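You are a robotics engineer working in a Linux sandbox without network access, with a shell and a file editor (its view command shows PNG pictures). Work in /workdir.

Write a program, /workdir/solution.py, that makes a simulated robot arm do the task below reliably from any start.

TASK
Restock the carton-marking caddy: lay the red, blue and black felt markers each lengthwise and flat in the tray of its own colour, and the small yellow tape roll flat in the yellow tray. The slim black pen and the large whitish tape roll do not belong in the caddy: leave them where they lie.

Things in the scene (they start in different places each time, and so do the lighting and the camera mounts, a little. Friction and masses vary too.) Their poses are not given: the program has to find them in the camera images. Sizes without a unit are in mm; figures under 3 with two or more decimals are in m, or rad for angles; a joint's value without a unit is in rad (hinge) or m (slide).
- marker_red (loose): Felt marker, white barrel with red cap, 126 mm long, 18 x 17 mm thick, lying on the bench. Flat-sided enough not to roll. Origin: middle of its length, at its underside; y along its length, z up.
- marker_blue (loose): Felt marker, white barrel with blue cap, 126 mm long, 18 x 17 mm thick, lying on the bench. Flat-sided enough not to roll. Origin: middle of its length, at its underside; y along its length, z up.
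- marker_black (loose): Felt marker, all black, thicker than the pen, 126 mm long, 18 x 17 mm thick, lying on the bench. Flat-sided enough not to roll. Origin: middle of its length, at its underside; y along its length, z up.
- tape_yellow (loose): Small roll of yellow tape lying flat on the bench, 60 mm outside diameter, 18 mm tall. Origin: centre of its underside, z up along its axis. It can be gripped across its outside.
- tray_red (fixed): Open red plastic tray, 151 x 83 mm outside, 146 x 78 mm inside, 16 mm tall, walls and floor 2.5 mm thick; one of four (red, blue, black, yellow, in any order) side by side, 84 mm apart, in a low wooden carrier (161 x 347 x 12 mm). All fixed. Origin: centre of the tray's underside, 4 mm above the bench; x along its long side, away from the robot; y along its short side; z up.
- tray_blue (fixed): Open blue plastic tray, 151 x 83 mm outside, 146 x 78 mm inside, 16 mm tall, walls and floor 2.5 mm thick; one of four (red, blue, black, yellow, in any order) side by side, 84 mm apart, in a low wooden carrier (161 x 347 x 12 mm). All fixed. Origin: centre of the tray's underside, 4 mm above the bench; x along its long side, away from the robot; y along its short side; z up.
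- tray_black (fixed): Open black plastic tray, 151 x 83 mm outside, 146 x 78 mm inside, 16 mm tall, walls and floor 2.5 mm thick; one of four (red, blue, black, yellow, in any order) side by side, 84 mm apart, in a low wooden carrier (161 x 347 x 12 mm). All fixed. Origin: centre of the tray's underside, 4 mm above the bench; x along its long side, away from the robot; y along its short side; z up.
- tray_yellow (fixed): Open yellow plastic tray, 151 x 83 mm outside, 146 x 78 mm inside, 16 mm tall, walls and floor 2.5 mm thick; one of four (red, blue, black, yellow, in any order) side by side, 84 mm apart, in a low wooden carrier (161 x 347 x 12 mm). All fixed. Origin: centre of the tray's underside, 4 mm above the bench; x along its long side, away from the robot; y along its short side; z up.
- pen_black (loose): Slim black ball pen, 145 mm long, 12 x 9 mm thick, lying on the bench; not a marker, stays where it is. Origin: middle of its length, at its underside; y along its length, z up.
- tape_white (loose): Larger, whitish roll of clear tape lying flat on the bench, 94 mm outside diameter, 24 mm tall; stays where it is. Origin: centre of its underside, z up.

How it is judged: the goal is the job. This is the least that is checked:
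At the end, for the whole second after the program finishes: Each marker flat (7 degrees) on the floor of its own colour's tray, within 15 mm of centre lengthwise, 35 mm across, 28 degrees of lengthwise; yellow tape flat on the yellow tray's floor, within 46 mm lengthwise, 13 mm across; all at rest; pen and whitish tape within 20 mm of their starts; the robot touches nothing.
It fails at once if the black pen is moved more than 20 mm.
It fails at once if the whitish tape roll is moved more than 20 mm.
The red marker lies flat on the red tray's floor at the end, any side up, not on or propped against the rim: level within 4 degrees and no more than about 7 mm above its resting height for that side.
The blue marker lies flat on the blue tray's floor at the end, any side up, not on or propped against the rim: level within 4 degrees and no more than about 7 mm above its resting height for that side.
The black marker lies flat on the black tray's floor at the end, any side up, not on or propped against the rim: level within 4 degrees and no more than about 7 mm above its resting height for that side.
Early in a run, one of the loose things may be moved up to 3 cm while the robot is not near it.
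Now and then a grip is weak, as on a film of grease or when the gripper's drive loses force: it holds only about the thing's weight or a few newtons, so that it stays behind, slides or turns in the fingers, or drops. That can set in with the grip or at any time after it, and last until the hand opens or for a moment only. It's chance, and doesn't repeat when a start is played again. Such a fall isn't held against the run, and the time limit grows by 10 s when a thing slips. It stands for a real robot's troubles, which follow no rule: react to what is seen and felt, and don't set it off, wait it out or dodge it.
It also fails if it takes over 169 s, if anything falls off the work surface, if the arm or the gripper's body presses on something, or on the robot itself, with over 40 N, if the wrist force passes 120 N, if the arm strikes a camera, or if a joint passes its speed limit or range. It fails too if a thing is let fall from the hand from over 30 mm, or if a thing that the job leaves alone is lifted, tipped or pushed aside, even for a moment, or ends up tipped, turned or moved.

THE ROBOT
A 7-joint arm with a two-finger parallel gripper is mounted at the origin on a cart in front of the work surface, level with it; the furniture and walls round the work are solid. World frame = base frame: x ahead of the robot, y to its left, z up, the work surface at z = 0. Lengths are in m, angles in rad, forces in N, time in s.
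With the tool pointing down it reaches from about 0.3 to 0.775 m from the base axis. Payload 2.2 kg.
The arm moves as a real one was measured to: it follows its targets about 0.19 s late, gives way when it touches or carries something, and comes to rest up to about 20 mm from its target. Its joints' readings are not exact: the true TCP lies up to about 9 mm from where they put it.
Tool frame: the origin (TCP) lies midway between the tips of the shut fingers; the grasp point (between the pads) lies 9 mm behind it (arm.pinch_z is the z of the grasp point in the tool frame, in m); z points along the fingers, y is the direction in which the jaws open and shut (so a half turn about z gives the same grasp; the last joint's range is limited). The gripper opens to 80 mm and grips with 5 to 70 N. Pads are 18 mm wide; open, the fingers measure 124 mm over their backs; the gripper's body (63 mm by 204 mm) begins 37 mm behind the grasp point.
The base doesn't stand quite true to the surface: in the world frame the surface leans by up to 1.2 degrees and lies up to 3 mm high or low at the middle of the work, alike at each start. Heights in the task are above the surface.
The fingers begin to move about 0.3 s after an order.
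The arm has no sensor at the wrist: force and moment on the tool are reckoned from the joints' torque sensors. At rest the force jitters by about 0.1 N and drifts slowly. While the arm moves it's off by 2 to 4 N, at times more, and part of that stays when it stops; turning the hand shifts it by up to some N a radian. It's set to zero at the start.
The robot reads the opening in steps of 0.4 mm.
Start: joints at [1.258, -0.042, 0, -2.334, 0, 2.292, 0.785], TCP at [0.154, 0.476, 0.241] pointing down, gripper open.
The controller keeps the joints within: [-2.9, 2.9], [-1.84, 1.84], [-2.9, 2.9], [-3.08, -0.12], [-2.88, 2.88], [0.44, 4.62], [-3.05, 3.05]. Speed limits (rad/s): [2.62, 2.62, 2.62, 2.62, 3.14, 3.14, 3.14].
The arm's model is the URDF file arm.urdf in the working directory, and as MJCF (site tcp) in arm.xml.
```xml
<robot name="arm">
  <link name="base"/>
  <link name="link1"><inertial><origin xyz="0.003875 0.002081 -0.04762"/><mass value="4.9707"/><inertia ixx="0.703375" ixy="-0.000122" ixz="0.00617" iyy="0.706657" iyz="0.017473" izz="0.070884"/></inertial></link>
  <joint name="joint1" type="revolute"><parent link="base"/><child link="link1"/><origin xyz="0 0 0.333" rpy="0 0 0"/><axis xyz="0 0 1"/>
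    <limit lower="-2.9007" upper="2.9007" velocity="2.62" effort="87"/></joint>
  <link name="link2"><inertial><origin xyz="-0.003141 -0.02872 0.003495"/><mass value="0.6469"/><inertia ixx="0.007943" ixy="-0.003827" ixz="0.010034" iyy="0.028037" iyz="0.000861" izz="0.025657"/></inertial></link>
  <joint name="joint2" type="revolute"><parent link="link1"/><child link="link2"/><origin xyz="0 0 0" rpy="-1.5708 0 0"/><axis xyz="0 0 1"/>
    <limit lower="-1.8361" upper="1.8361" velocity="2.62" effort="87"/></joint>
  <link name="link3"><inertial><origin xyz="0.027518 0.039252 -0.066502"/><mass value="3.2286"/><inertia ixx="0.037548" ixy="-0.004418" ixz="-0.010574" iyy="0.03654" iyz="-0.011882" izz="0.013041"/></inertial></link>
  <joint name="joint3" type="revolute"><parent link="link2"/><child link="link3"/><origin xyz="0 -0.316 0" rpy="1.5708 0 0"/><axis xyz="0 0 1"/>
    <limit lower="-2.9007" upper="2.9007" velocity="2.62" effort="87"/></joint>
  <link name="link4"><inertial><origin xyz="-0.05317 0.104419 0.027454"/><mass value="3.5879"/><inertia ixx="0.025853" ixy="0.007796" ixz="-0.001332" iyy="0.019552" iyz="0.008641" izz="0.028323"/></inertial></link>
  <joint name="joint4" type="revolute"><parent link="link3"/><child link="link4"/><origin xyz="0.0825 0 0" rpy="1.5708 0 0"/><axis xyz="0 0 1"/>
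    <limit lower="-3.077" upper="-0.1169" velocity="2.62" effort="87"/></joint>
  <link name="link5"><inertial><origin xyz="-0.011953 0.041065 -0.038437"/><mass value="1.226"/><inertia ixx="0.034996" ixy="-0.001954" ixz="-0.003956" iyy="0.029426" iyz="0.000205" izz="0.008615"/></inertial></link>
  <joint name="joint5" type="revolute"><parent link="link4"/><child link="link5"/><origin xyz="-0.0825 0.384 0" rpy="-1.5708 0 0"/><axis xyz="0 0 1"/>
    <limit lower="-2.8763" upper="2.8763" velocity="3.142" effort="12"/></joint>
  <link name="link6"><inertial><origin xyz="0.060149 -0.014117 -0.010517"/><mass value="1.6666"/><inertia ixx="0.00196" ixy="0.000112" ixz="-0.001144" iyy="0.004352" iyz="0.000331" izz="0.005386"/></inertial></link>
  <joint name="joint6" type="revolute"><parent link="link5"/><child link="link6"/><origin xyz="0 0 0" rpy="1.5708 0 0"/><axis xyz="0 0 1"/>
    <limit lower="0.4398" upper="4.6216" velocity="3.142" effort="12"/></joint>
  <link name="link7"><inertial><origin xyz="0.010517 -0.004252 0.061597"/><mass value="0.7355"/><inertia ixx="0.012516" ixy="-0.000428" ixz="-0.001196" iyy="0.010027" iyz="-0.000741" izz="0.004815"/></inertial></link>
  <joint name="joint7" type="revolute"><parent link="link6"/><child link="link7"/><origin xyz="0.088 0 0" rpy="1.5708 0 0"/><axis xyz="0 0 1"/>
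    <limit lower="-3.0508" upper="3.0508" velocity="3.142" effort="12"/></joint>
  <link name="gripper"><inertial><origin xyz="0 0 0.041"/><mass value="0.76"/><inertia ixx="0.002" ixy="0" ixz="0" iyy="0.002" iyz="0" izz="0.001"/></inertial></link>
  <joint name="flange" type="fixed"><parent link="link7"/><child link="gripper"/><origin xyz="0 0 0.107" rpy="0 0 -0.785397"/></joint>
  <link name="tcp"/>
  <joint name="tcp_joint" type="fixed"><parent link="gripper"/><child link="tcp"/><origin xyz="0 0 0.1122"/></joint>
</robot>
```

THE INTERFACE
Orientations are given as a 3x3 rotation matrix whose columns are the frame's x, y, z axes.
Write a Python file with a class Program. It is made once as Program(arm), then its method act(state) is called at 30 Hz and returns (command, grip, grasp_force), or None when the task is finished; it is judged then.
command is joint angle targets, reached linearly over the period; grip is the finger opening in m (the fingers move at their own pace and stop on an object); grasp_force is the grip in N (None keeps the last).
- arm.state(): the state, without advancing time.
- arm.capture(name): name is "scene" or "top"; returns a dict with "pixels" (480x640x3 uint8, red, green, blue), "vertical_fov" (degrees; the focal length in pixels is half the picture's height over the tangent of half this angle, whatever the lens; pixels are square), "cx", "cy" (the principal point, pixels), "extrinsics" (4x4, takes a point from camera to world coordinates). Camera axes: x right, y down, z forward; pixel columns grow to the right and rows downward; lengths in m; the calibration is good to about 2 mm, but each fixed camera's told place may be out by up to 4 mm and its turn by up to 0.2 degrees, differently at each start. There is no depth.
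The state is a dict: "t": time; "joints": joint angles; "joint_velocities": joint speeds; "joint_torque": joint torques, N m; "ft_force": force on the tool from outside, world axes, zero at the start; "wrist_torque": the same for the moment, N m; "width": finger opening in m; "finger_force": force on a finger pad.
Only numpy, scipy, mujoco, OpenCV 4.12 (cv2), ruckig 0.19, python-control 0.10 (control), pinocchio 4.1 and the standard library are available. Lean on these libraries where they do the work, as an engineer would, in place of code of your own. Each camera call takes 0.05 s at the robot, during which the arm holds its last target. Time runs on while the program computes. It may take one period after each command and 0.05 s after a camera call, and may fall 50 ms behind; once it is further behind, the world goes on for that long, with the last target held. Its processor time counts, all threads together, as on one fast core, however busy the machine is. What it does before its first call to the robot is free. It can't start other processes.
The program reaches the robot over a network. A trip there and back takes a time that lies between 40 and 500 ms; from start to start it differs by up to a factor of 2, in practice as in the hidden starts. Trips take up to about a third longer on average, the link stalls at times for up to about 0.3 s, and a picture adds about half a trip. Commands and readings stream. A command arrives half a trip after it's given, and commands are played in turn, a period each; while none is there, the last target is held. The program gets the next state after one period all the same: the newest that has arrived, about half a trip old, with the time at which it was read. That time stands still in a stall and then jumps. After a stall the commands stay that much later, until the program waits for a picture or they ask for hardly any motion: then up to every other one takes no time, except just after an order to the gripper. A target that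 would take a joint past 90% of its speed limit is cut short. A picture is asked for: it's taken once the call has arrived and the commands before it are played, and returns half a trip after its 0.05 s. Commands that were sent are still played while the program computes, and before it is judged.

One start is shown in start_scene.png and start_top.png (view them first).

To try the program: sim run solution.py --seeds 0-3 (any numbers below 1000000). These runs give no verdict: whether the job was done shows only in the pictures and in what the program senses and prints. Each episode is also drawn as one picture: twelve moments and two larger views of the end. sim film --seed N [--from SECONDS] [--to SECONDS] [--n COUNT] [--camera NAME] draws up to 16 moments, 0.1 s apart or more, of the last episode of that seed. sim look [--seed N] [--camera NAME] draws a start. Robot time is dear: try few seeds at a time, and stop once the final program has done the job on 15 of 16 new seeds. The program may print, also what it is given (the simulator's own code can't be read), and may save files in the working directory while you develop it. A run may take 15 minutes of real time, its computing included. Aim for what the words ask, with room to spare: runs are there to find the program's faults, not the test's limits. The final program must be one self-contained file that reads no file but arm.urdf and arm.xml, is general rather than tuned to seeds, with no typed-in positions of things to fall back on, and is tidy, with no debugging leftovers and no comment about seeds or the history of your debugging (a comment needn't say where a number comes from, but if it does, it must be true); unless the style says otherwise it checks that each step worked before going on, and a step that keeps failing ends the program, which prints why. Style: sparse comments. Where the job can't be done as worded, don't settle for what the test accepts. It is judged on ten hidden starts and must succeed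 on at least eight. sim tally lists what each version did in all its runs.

```bash
cd /workdir; ls -la; cat arm.xml; sim --help; nproc
```

View /workdir/start_scene.png

View /workdir/start_top.png

```text
total 960
drwxr-xr-x  3 agent agent   4096 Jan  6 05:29 .
drwxr-xr-x 23 root  root    4096 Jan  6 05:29 ..
-rw-r--r--  1 agent agent   3568 Jan  1  1970 arm.urdf
-rw-r--r--  1 agent agent   2541 Jan  1  1970 arm.xml
drwxr-xr-x  2 agent agent   4096 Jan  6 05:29 pics
-rw-r--r--  1 agent agent 547980 Jan  1  1970 start_scene.png
-rw-r--r--  1 agent agent 410389 Jan  1  1970 start_top.png
<mujoco model="arm">
  <compiler angle="radian" eulerseq="XYZ"/>
  <worldbody>
    <body name="link1" pos="0 0 0.333" euler="0 0 0">
      <joint name="joint1" axis="0 0 1" range="-2.9007 2.9007" armature="0.0796"/>
      <inertial pos="0.003875 0.002081 -0.04762" mass="4.9707" fullinertia="0.703375 0.706657 0.070884 -0.000122 0.00617 0.017473"/>
      <body name="link2" pos="0 0 0" euler="-1.5708 0 0">
        <joint name="joint2" axis="0 0 1" range="-1.8361 1.8361" armature="0.0638"/>
        <inertial pos="-0.003141 -0.02872 0.003495" mass="0.6469" fullinertia="0.007943 0.028037 0.025657 -0.003827 0.010034 0.000861"/>
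        <body name="link3" pos="0 -0.316 0" euler="1.5708 0 0">
          <joint name="joint3" axis="0 0 1" range="-2.9007 2.9007" armature="0.0486"/>
          <inertial pos="0.027518 0.039252 -0.066502" mass="3.2286" fullinertia="0.037548 0.03654 0.013041 -0.004418 -0.010574 -0.011882"/>
          <body name="link4" pos="0.0825 0 0" euler="1.5708 0 0">
            <joint name="joint4" axis="0 0 1" range="-3.077 -0.1169" armature="0.003"/>
            <inertial pos="-0.05317 0.104419 0.027454" mass="3.5879" fullinertia="0.025853 0.019552 0.028323 0.007796 -0.001332 0.008641"/>
            <body name="link5" pos="-0.0825 0.384 0" euler="-1.5708 0 0">
              <joint name="joint5" axis="0 0 1" range="-2.8763 2.8763" armature="0.0366"/>
              <inertial pos="-0.011953 0.041065 -0.038437" mass="1.226" fullinertia="0.034996 0.029426 0.008615 -0.001954 -0.003956 0.000205"/>
              <body name="link6" pos="0 0 0" euler="1.5708 0 0">
                <joint name="joint6" axis="0 0 1" range="0.4398 4.6216" armature="0.018"/>
                <inertial pos="0.060149 -0.014117 -0.010517" mass="1.6666" fullinertia="0.00196 0.004352 0.005386 0.000112 -0.001144 0.000331"/>
                <body name="link7" pos="0.088 0 0" euler="1.5708 0 0">
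                  <joint name="joint7" axis="0 0 1" range="-3.0508 3.0508" armature="0.0182"/>
                  <inertial pos="0.010517 -0.004252 0.061597" mass="0.7355" fullinertia="0.012516 0.010027 0.004815 -0.000428 -0.001196 -0.000741"/>
                  <body name="gripper" pos="0 0 0.107" euler="0 0 -0.785397">
                    <inertial pos="0 0 0.041" mass="0.76" diaginertia="0.002 0.002 0.001"/>
                    <site name="tcp" pos="0 0 0.1122"/>
                  </body>
                </body>
              </body>
            </body>
          </body>
        </body>
      </body>
    </body>
  </worldbody>
</mujoco>usage: sim [-h] {run,look,film,tally} ...

positional arguments:
  {run,look,film,tally}

options:
  -h, --help            show this help message and exit
4
```

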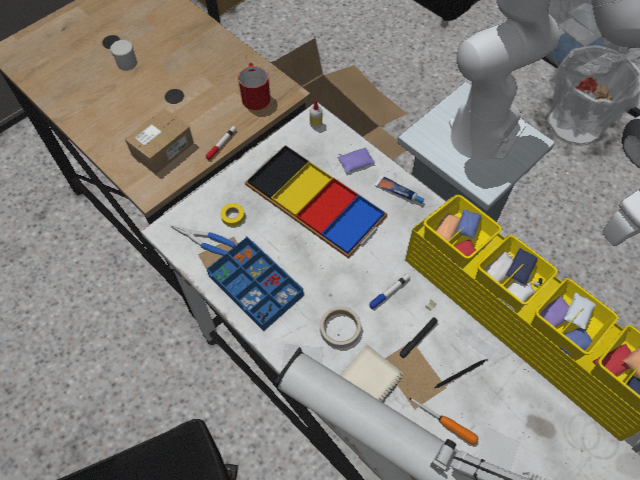

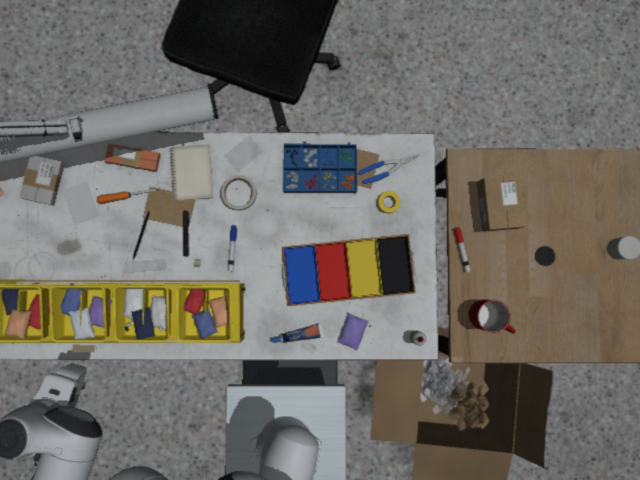

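```bash
cd /workdir; for c in run look film tally; do sim $c --help; done; ls pics; for s in 1 2 3 4 5 6; do sim look --seed $s; done; ls pics; sim tally
```

```text
usage: sim run [-h] [--seeds SEEDS] [--film] program

positional arguments:
  program

options:
  -h, --help     show this help message and exit
  --seeds SEEDS
  --film
usage: sim look [-h] [--seed SEED] [--camera CAMERA]

options:
  -h, --help       show this help message and exit
  --seed SEED
  --camera CAMERA
usage: sim film [-h] [--seed SEED] [--from START] [--to STOP] [--n N]
                [--camera CAMERA]

options:
  -h, --help       show this help message and exit
  --seed SEED
  --from START
  --to STOP
  --n N
  --camera CAMERA
usage: sim tally [-h] [program]

positional arguments:
  program

options:
  -h, --help  show this help message and exit
picture: /workdir/pics/look_1.png
picture: /workdir/pics/look_2.png
picture: /workdir/pics/look_3.png
picture: /workdir/pics/look_4.png
picture: /workdir/pics/look_5.png
picture: /workdir/pics/look_6.png
look_1.png
look_2.png
look_3.png
look_4.png
look_5.png
look_6.png
no runs yet
```

View /workdir/pics/look_1.png

View /workdir/pics/look_2.png

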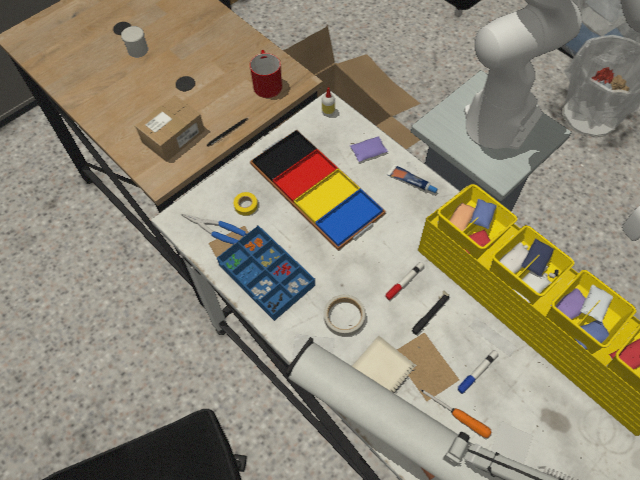

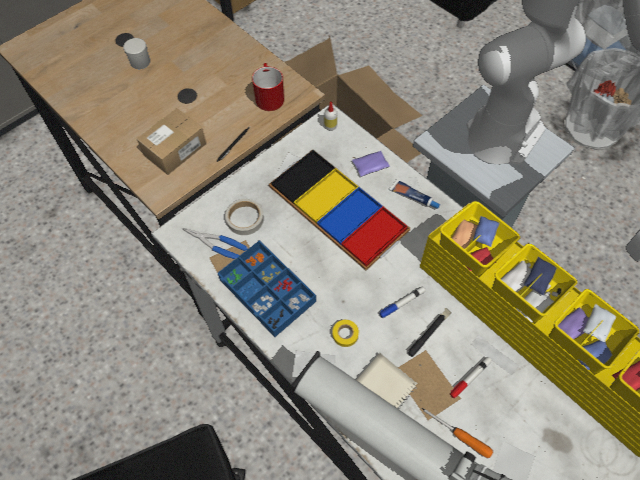

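```bash
cd /workdir; mkdir -p data; cat > grab.py <<'E'
import pickle, time, os, numpy as np
class Program:
    def __init__(s, arm):
        s.arm=arm; s.n=0
        print([a for a in dir(arm) if not a.startswith('_')], arm.pinch_z)
    def act(s, st):
        d={'st':st}
        for c in ('top','scene'):
            d[c]=s.arm.capture(c); print(c, s.arm.state()['t'])
        d['top2']=s.arm.capture('top')
        print(st); print({k:v for k,v in d['top'].items() if k!='pixels'},{k:v for k,v in d['scene'].items() if k!='pixels'})
        pickle.dump(d,open('/workdir/data/g_%d.pkl'%(time.time()*1000),'wb'))
        return None
E
time sim run grab.py --seeds 0-11 | head -70; ls data pics
```

```text
seed 0: ran (2.73 s)
  peaks (forces smoothed over 0.04 s; joint_speed as a share of its limit): {'wrist_N': 0.03, 'joint_speed': 0.0}
  printed:
    ['IKError', 'capture', 'pinch_z', 'state'] -0.0088
    top 0.325
    scene 0.8333
    {'t': 0.0, 'joints': array([ 1.25788853e+00, -3.72616779e-02,  1.21616823e-04, -2.33504851e+00,
           -2.03530782e-07,  2.29252516e+00,  7.85421337e-01]), 'joint_velocities': array([-6.88115843e-04, -3.73273682e-04, -5.09778041e-04, -1.15589037e-04,
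            4.39088994e-04,  1.28479183e-03,  8.79032230e-05]), 'joint_torque': array([-7.79688300e-02, -2.79333523e+01, -7.70024344e-02,  2.09610275e+01,
            4.59554186e-01,  2.38684594e+00,  2.16767697e-02]), 'ft_force': array([0., 0., 0.]), 'wrist_torque': array([-0.00221986, -0.00143589, -0.00333903]), 'finger_force': 0.0, 'width': 0.080465}
    {'vertical_fov': 44.25529711916035, 'cx': 311.1216855775951, 'cy': 235.74524665558536, 'extrinsics': array([[ 0.00412263, -0.99530421,  0.09670847,  0.41910737],
           [-0.99982767, -0.0023521 ,  0.01841474, -0.06797273],
           [-0.0181008 , -0.09676772, -0.99514239,  1.59691316],
           [ 0.        ,  0.        ,  0.        ,  1.        ]])} {'vertical_fov': 42.11437850299507, 'cx': 327.0170962446797, 'cy': 242.44710650108473, 'extrinsics': array([[-0.69259243,  0.62920356, -0.35273021,  1.06434996],
           [ 0.7213235 ,  0.60606588, -0.33522613,  0.434273  ],
           [ 0.00285227, -0.48660767, -0.87361595,  1.33526291],
           [ 0.        ,  0.        ,  0.        ,  1.        ]])}
seed 1: ran (2.58 s)
  peaks (forces smoothed over 0.04 s; joint_speed as a share of its limit): {'wrist_N': 0.03, 'joint_speed': 0.0}
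  printed:
    ['IKError', 'capture', 'pinch_z', 'state'] -0.0088
    top 0.3
    scene 0.7083
    {'t': 0.0, 'joints': array([ 1.25790224e+00, -3.72491116e-02,  1.02494362e-04, -2.33506216e+00,
            3.66991197e-06,  2.29256143e+00,  7.85394234e-01]), 'joint_velocities': array([-0.00058958, -0.00012304,  0.00077575,  0.00046731,  0.00052367,
            0.00077334,  0.00028094]), 'joint_torque': array([-7.37685998e-02, -2.79020986e+01, -6.19776404e-02,  2.09982315e+01,
            4.87394587e-01,  2.39884955e+00,  2.11874208e-02]), 'ft_force': array([0., 0., 0.]), 'wrist_torque': array([ 0.00329498, -0.00753877,  0.00223042]), 'finger_force': 0.0, 'width': 0.080465}
    {'vertical_fov': 44.25529711916035, 'cx': 311.1216855775951, 'cy': 235.74524665558536, 'extrinsics': array([[-0.01932889, -0.99692607,  0.07592633,  0.42136805],
           [-0.99970072,  0.02040987,  0.01348711, -0.07935891],
           [-0.0149953 , -0.07564292, -0.99702221,  1.59379994],
           [ 0.        ,  0.        ,  0.        ,  1.        ]])} {'vertical_fov': 42.11437850299507, 'cx': 327.0170962446797, 'cy': 242.44710650108473, 'extrinsics': array([[-0.72010872,  0.60905266, -0.33241283,  1.07963847],
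           [ 0.69376871,  0.63983172, -0.33060604,  0.45197901],
           [ 0.01133178, -0.46868991, -0.88329008,  1.34025384],
           [ 0.        ,  0.        ,  0.        ,  1.        ]])}
seed 2: ran (2.84 s)
  peaks (forces smoothed over 0.04 s; joint_speed as a share of its limit): {'wrist_N': 0.03, 'joint_speed': 0.0}
  printed:
    ['IKError', 'capture', 'pinch_z', 'state'] -0.0088
    top 0.3333
    scene 0.8583
    {'t': 0.0, 'joints': array([ 1.25792069e+00, -3.72486423e-02,  1.11313300e-04, -2.33504979e+00,
           -1.12483043e-05,  2.29257243e+00,  7.85403372e-01]), 'joint_velocities': array([ 4.05711394e-04,  1.45797323e-04,  4.52046983e-04, -6.06810178e-04,
            4.40490143e-04,  4.29536072e-04,  7.26610026e-05]), 'joint_torque': array([-7.85326588e-02, -2.79307860e+01, -1.08688769e-01,  2.09606866e+01,
            4.68116471e-01,  2.38896708e+00, -1.21290503e-02]), 'ft_force': array([0., 0., 0.]), 'wrist_torque': array([ 0.00082983,  0.00432928, -0.00235789]), 'finger_force': 0.0, 'width': 0.080465}
    {'vertical_fov': 44.25529711916035, 'cx': 311.1216855775951, 'cy': 235.74524665558536, 'extrinsics': array([[-0.02898664, -0.99518831,  0.09359486,  0.40579045],
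           [-0.99927428,  0.03116533,  0.02190042, -0.08645156],
           [-0.02471195, -0.09289212, -0.99536947,  1.62024309],
           [ 0.        ,  0.        ,  0.        ,  1.        ]])} {'vertical_fov': 42.11437850299507, 'cx': 327.0170962446797, 'cy': 242.44710650108473, 'extrinsics': array([[-0.72447319,  0.60150198, -0.33665109,  1.06028765],
           [ 0.68912461,  0.6431387 , -0.33388605,  0.43215309],
           [ 0.01568022, -0.47388604, -0.88044656,  1.34578351],
           [ 0.        ,  0.        ,  0.        ,  1.        ]])}
seed 3: ran (2.32 s)
  peaks (forces smoothed over 0.04 s; joint_speed as a share of its limit): {'wrist_N': 0.03, 'joint_speed': 0.0}
  printed:
    ['IKError', 'capture', 'pinch_z', 'state'] -0.0088
    top 0.25
    scene 0.55
    {'t': 0.0, 'joints': array([ 1.25790740e+00, -3.72511095e-02,  9.76179379e-05, -2.33505135e+00,
            2.21246722e-05,  2.29255420e+00,  7.85407696e-01]), 'joint_velocities': array([ 5.39972593e-05,  2.78779708e-04, -8.47189177e-05, -4.49928401e-04,
            1.14047513e-04, -1.48088372e-04, -1.52076577e-05]), 'joint_torque': array([-4.68020047e-02, -2.79174396e+01, -9.23715559e-02,  2.09321441e+01,
            4.67303932e-01,  2.40710751e+00,  2.77102021e-02]), 'ft_force': array([0., 0., 0.]), 'wrist_torque': array([-0.00219296, -0.0030486 , -0.00466185]), 'finger_force': 0.0, 'width': 0.080465}
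    {'vertical_fov': 44.25529711916035, 'cx': 311.1216855775951, 'cy': 235.74524665558536, 'extrinsics': array([[-0.01251522, -0.99652782,  0.08231445,  0.4212903 ],
           [-0.99964598,  0.0144023 ,  0.02237157, -0.08691051],
           [-0.02347941, -0.08200533, -0.99635528,  1.61562811],
           [ 0.        ,  0.        ,  0.        ,  1.        ]])} {'vertical_fov': 42.11437850299507, 'cx': 327.0170962446797, 'cy': 242.44710650108473, 'extrinsics': array([[-0.71666847,  0.60646046, -0.34437191,  1.06917447],
           [ 0.69713699,  0.63687247, -0.32923163,  0.44329362],
           [ 0.01965502, -0.47602432, -0.87921245,  1.35015601],
           [ 0.        ,  0.        ,  0.        ,  1.        ]])}
seed 4: ran (2.3 s)
  peaks (forces smoothed over 0.04 s; joint_speed as a share of its limit): {'wrist_N': 0.03, 'joint_speed': 0.0}
data:
g_1799213432823.pkl
g_1799213433417.pkl
g_1799213434179.pkl
g_1799213434493.pkl
g_1799213438361.pkl

pics:
look_1.png
look_2.png
look_3.png
look_4.png
look_5.png
look_6.png

real	0m11.280s
user	0m0.029s
sys	0m0.008s
```

```bash
cd /workdir; sim run grab.py --seeds 5-15 >/dev/null; i=0; ls data | wc -l; for f in $(ls data/g_*); do mv $f data/s$i.pkl; i=$((i+1)); done
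cat > u.py <<'E'
import pickle, numpy as np, cv2
def load(i): return pickle.load(open(f'/workdir/data/s{i}.pkl','rb'))
def proj(c,P):
    f=240/np.tan(np.radians(c['vertical_fov'])/2); T=c['extrinsics']
    p=(np.asarray(P)-T[:3,3])@T[:3,:3]
    return np.stack([f*p[...,0]/p[...,2]+c['cx'],f*p[...,1]/p[...,2]+c['cy']],-1)
def ortho(c,z=0,x=(0.15,0.9),y=(-0.7,0.7),r=0.001):
    X,Y=np.meshgrid(np.arange(x[1],x[0],-r),np.arange(y[1],y[0],-r),indexing='ij')
    uv=proj(c,np.stack([X,Y,X*0+z],-1)).astype(np.float32)
    return cv2.remap(c['pixels'],uv[...,0],uv[...,1],cv2.INTER_CUBIC)
def save(n,im): cv2.imwrite('/workdir/pics/'+n+'.png',np.ascontiguousarray(im[...,::-1]))
E
python3 -c "
from u import *
d=load(0)
def grid(im):
    im=im.copy()
    for x in np.arange(.2,.9,.1): r=int(round((.9-x)*1000)); im[r,::4]=(0,255,0); cv2.putText(im,'%.1f'%x,(0,r),0,.5,(0,255,0))
    for y in np.arange(-.6,.7,.1): r=int(round((.7-y)*1000)); im[::4,r]=(0,255,0); cv2.putText(im,'%.1f'%y,(r,12),0,.5,(0,255,0))
    return im
save('o',np.vstack([grid(ortho(d['top'])),grid(ortho(d['scene']))]))
ims=[ortho(load(i)['top'],x=(.2,.82),y=(-.65,.6),r=.002) for i in range(15)]
save('all',np.vstack([np.hstack(ims[i:i+3]) for i in range(0,15,3)]))
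"
```

View /workdir/pics/o.png

View /workdir/pics/all.png

```text
19
```

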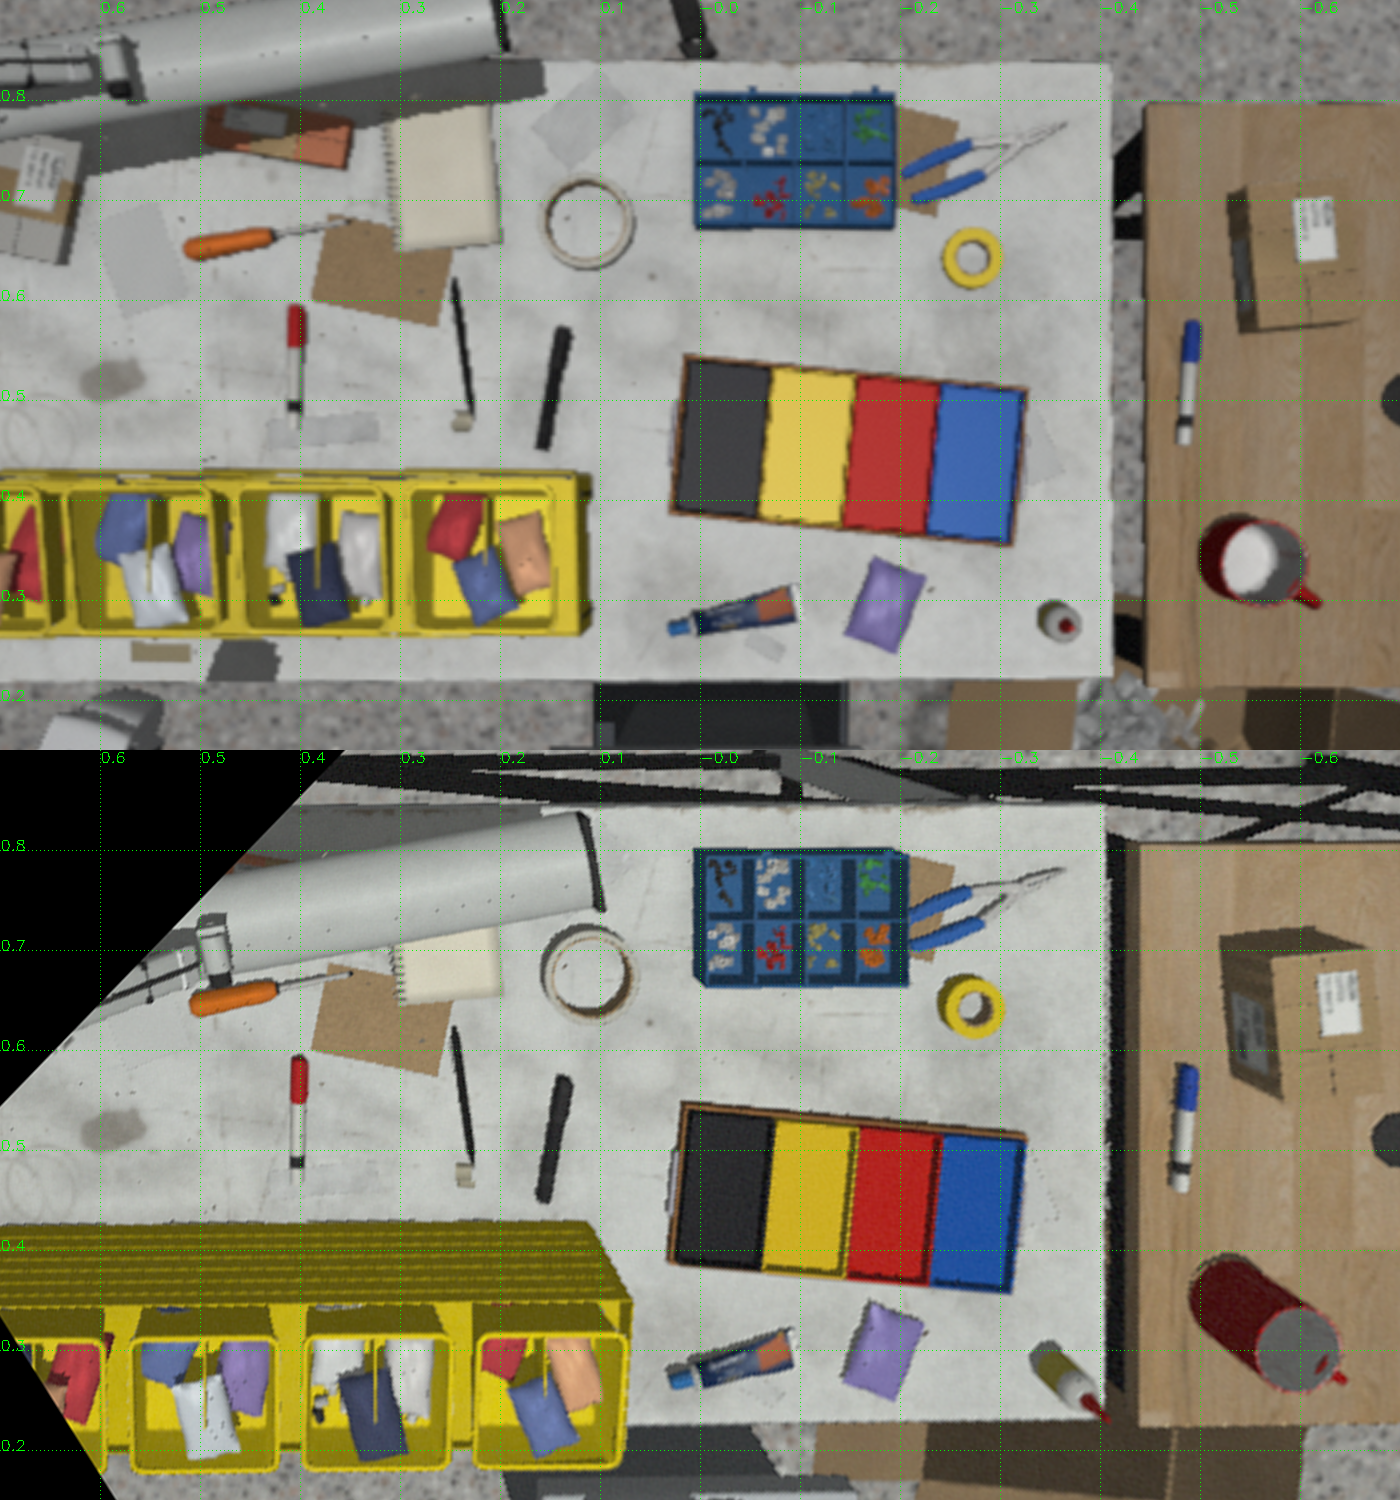

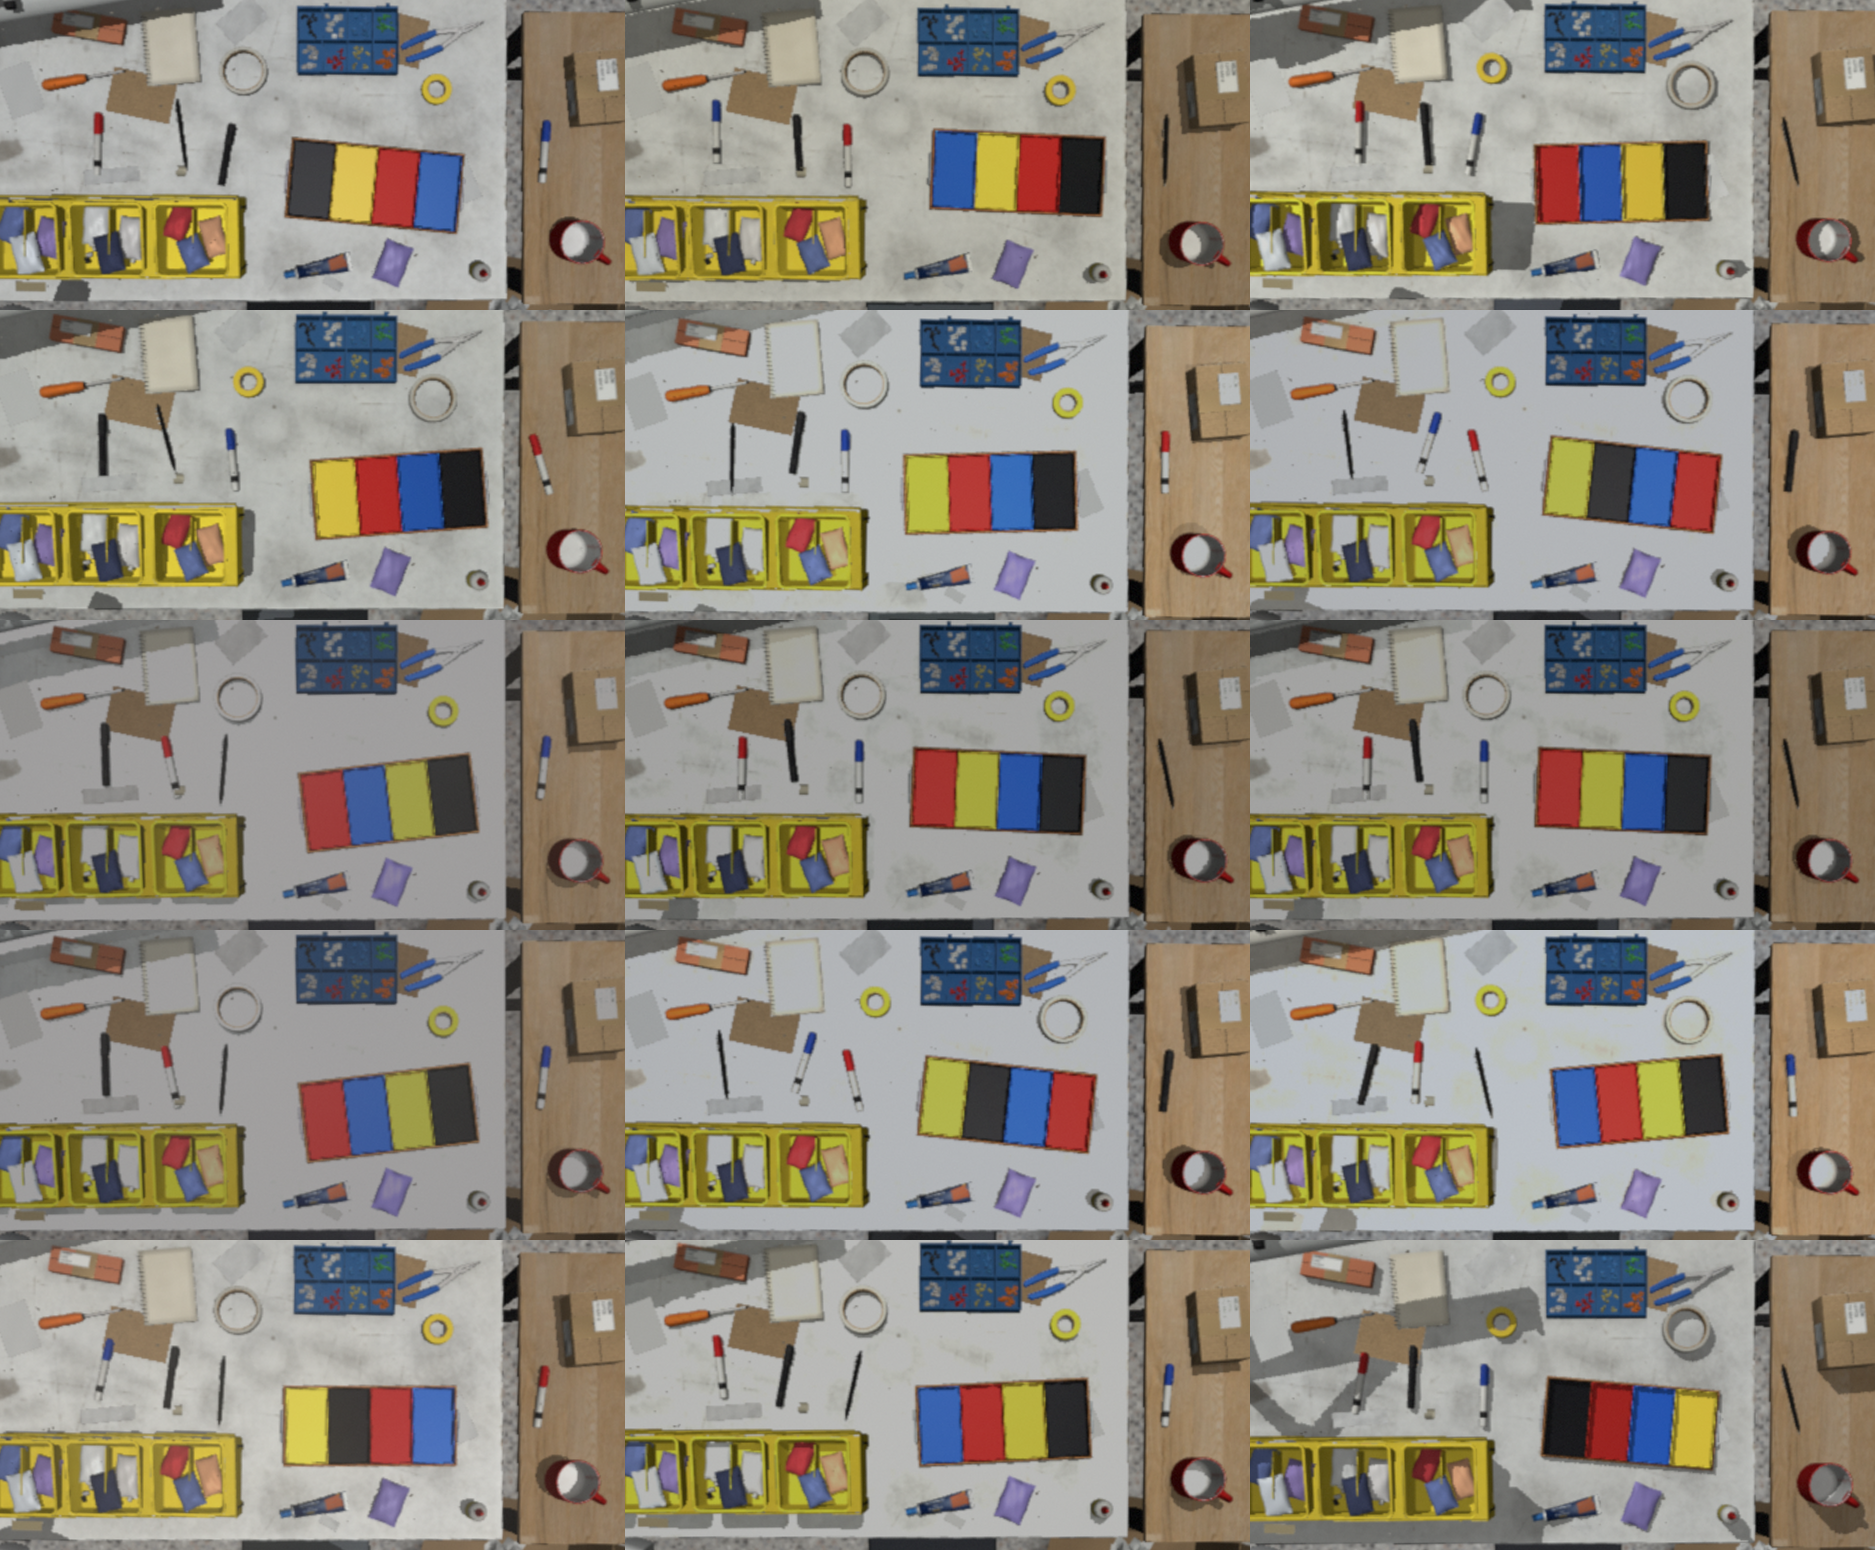

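```bash
cd /workdir; python3 -c "
from u import *
d=load(0)
def crop(c,x0,y0,w,h,k):
    im=cv2.resize(c['pixels'][y0:y0+h,x0:x0+w],None,fx=k,fy=k,interpolation=cv2.INTER_CUBIC)
    for x in range(-(-x0//20)*20,x0+w,20): cv2.putText(im,str(x),(int((x-x0+.5)*k),12),0,.4,(0,255,0)); im[::6,int((x-x0+.5)*k)]=(0,255,0)
    for y in range(-(-y0//20)*20,y0+h,20): cv2.putText(im,str(y),(0,int((y-y0+.5)*k)),0,.4,(0,255,0)); im[int((y-y0+.5)*k),::6]=(0,255,0)
    return im
save('a',np.vstack([crop(d['top'],100,70,180,290,5)[:1450],]))
save('a',np.hstack([crop(d['top'],90,70,180,290,4),crop(d['scene'],260,190,290,290,4)]))
save('b',np.hstack([crop(d['top'],350,130,190,230,4),crop(d['scene'],100,50,240,230,4)]))
"
```

View /workdir/pics/a.png

View /workdir/pics/b.png

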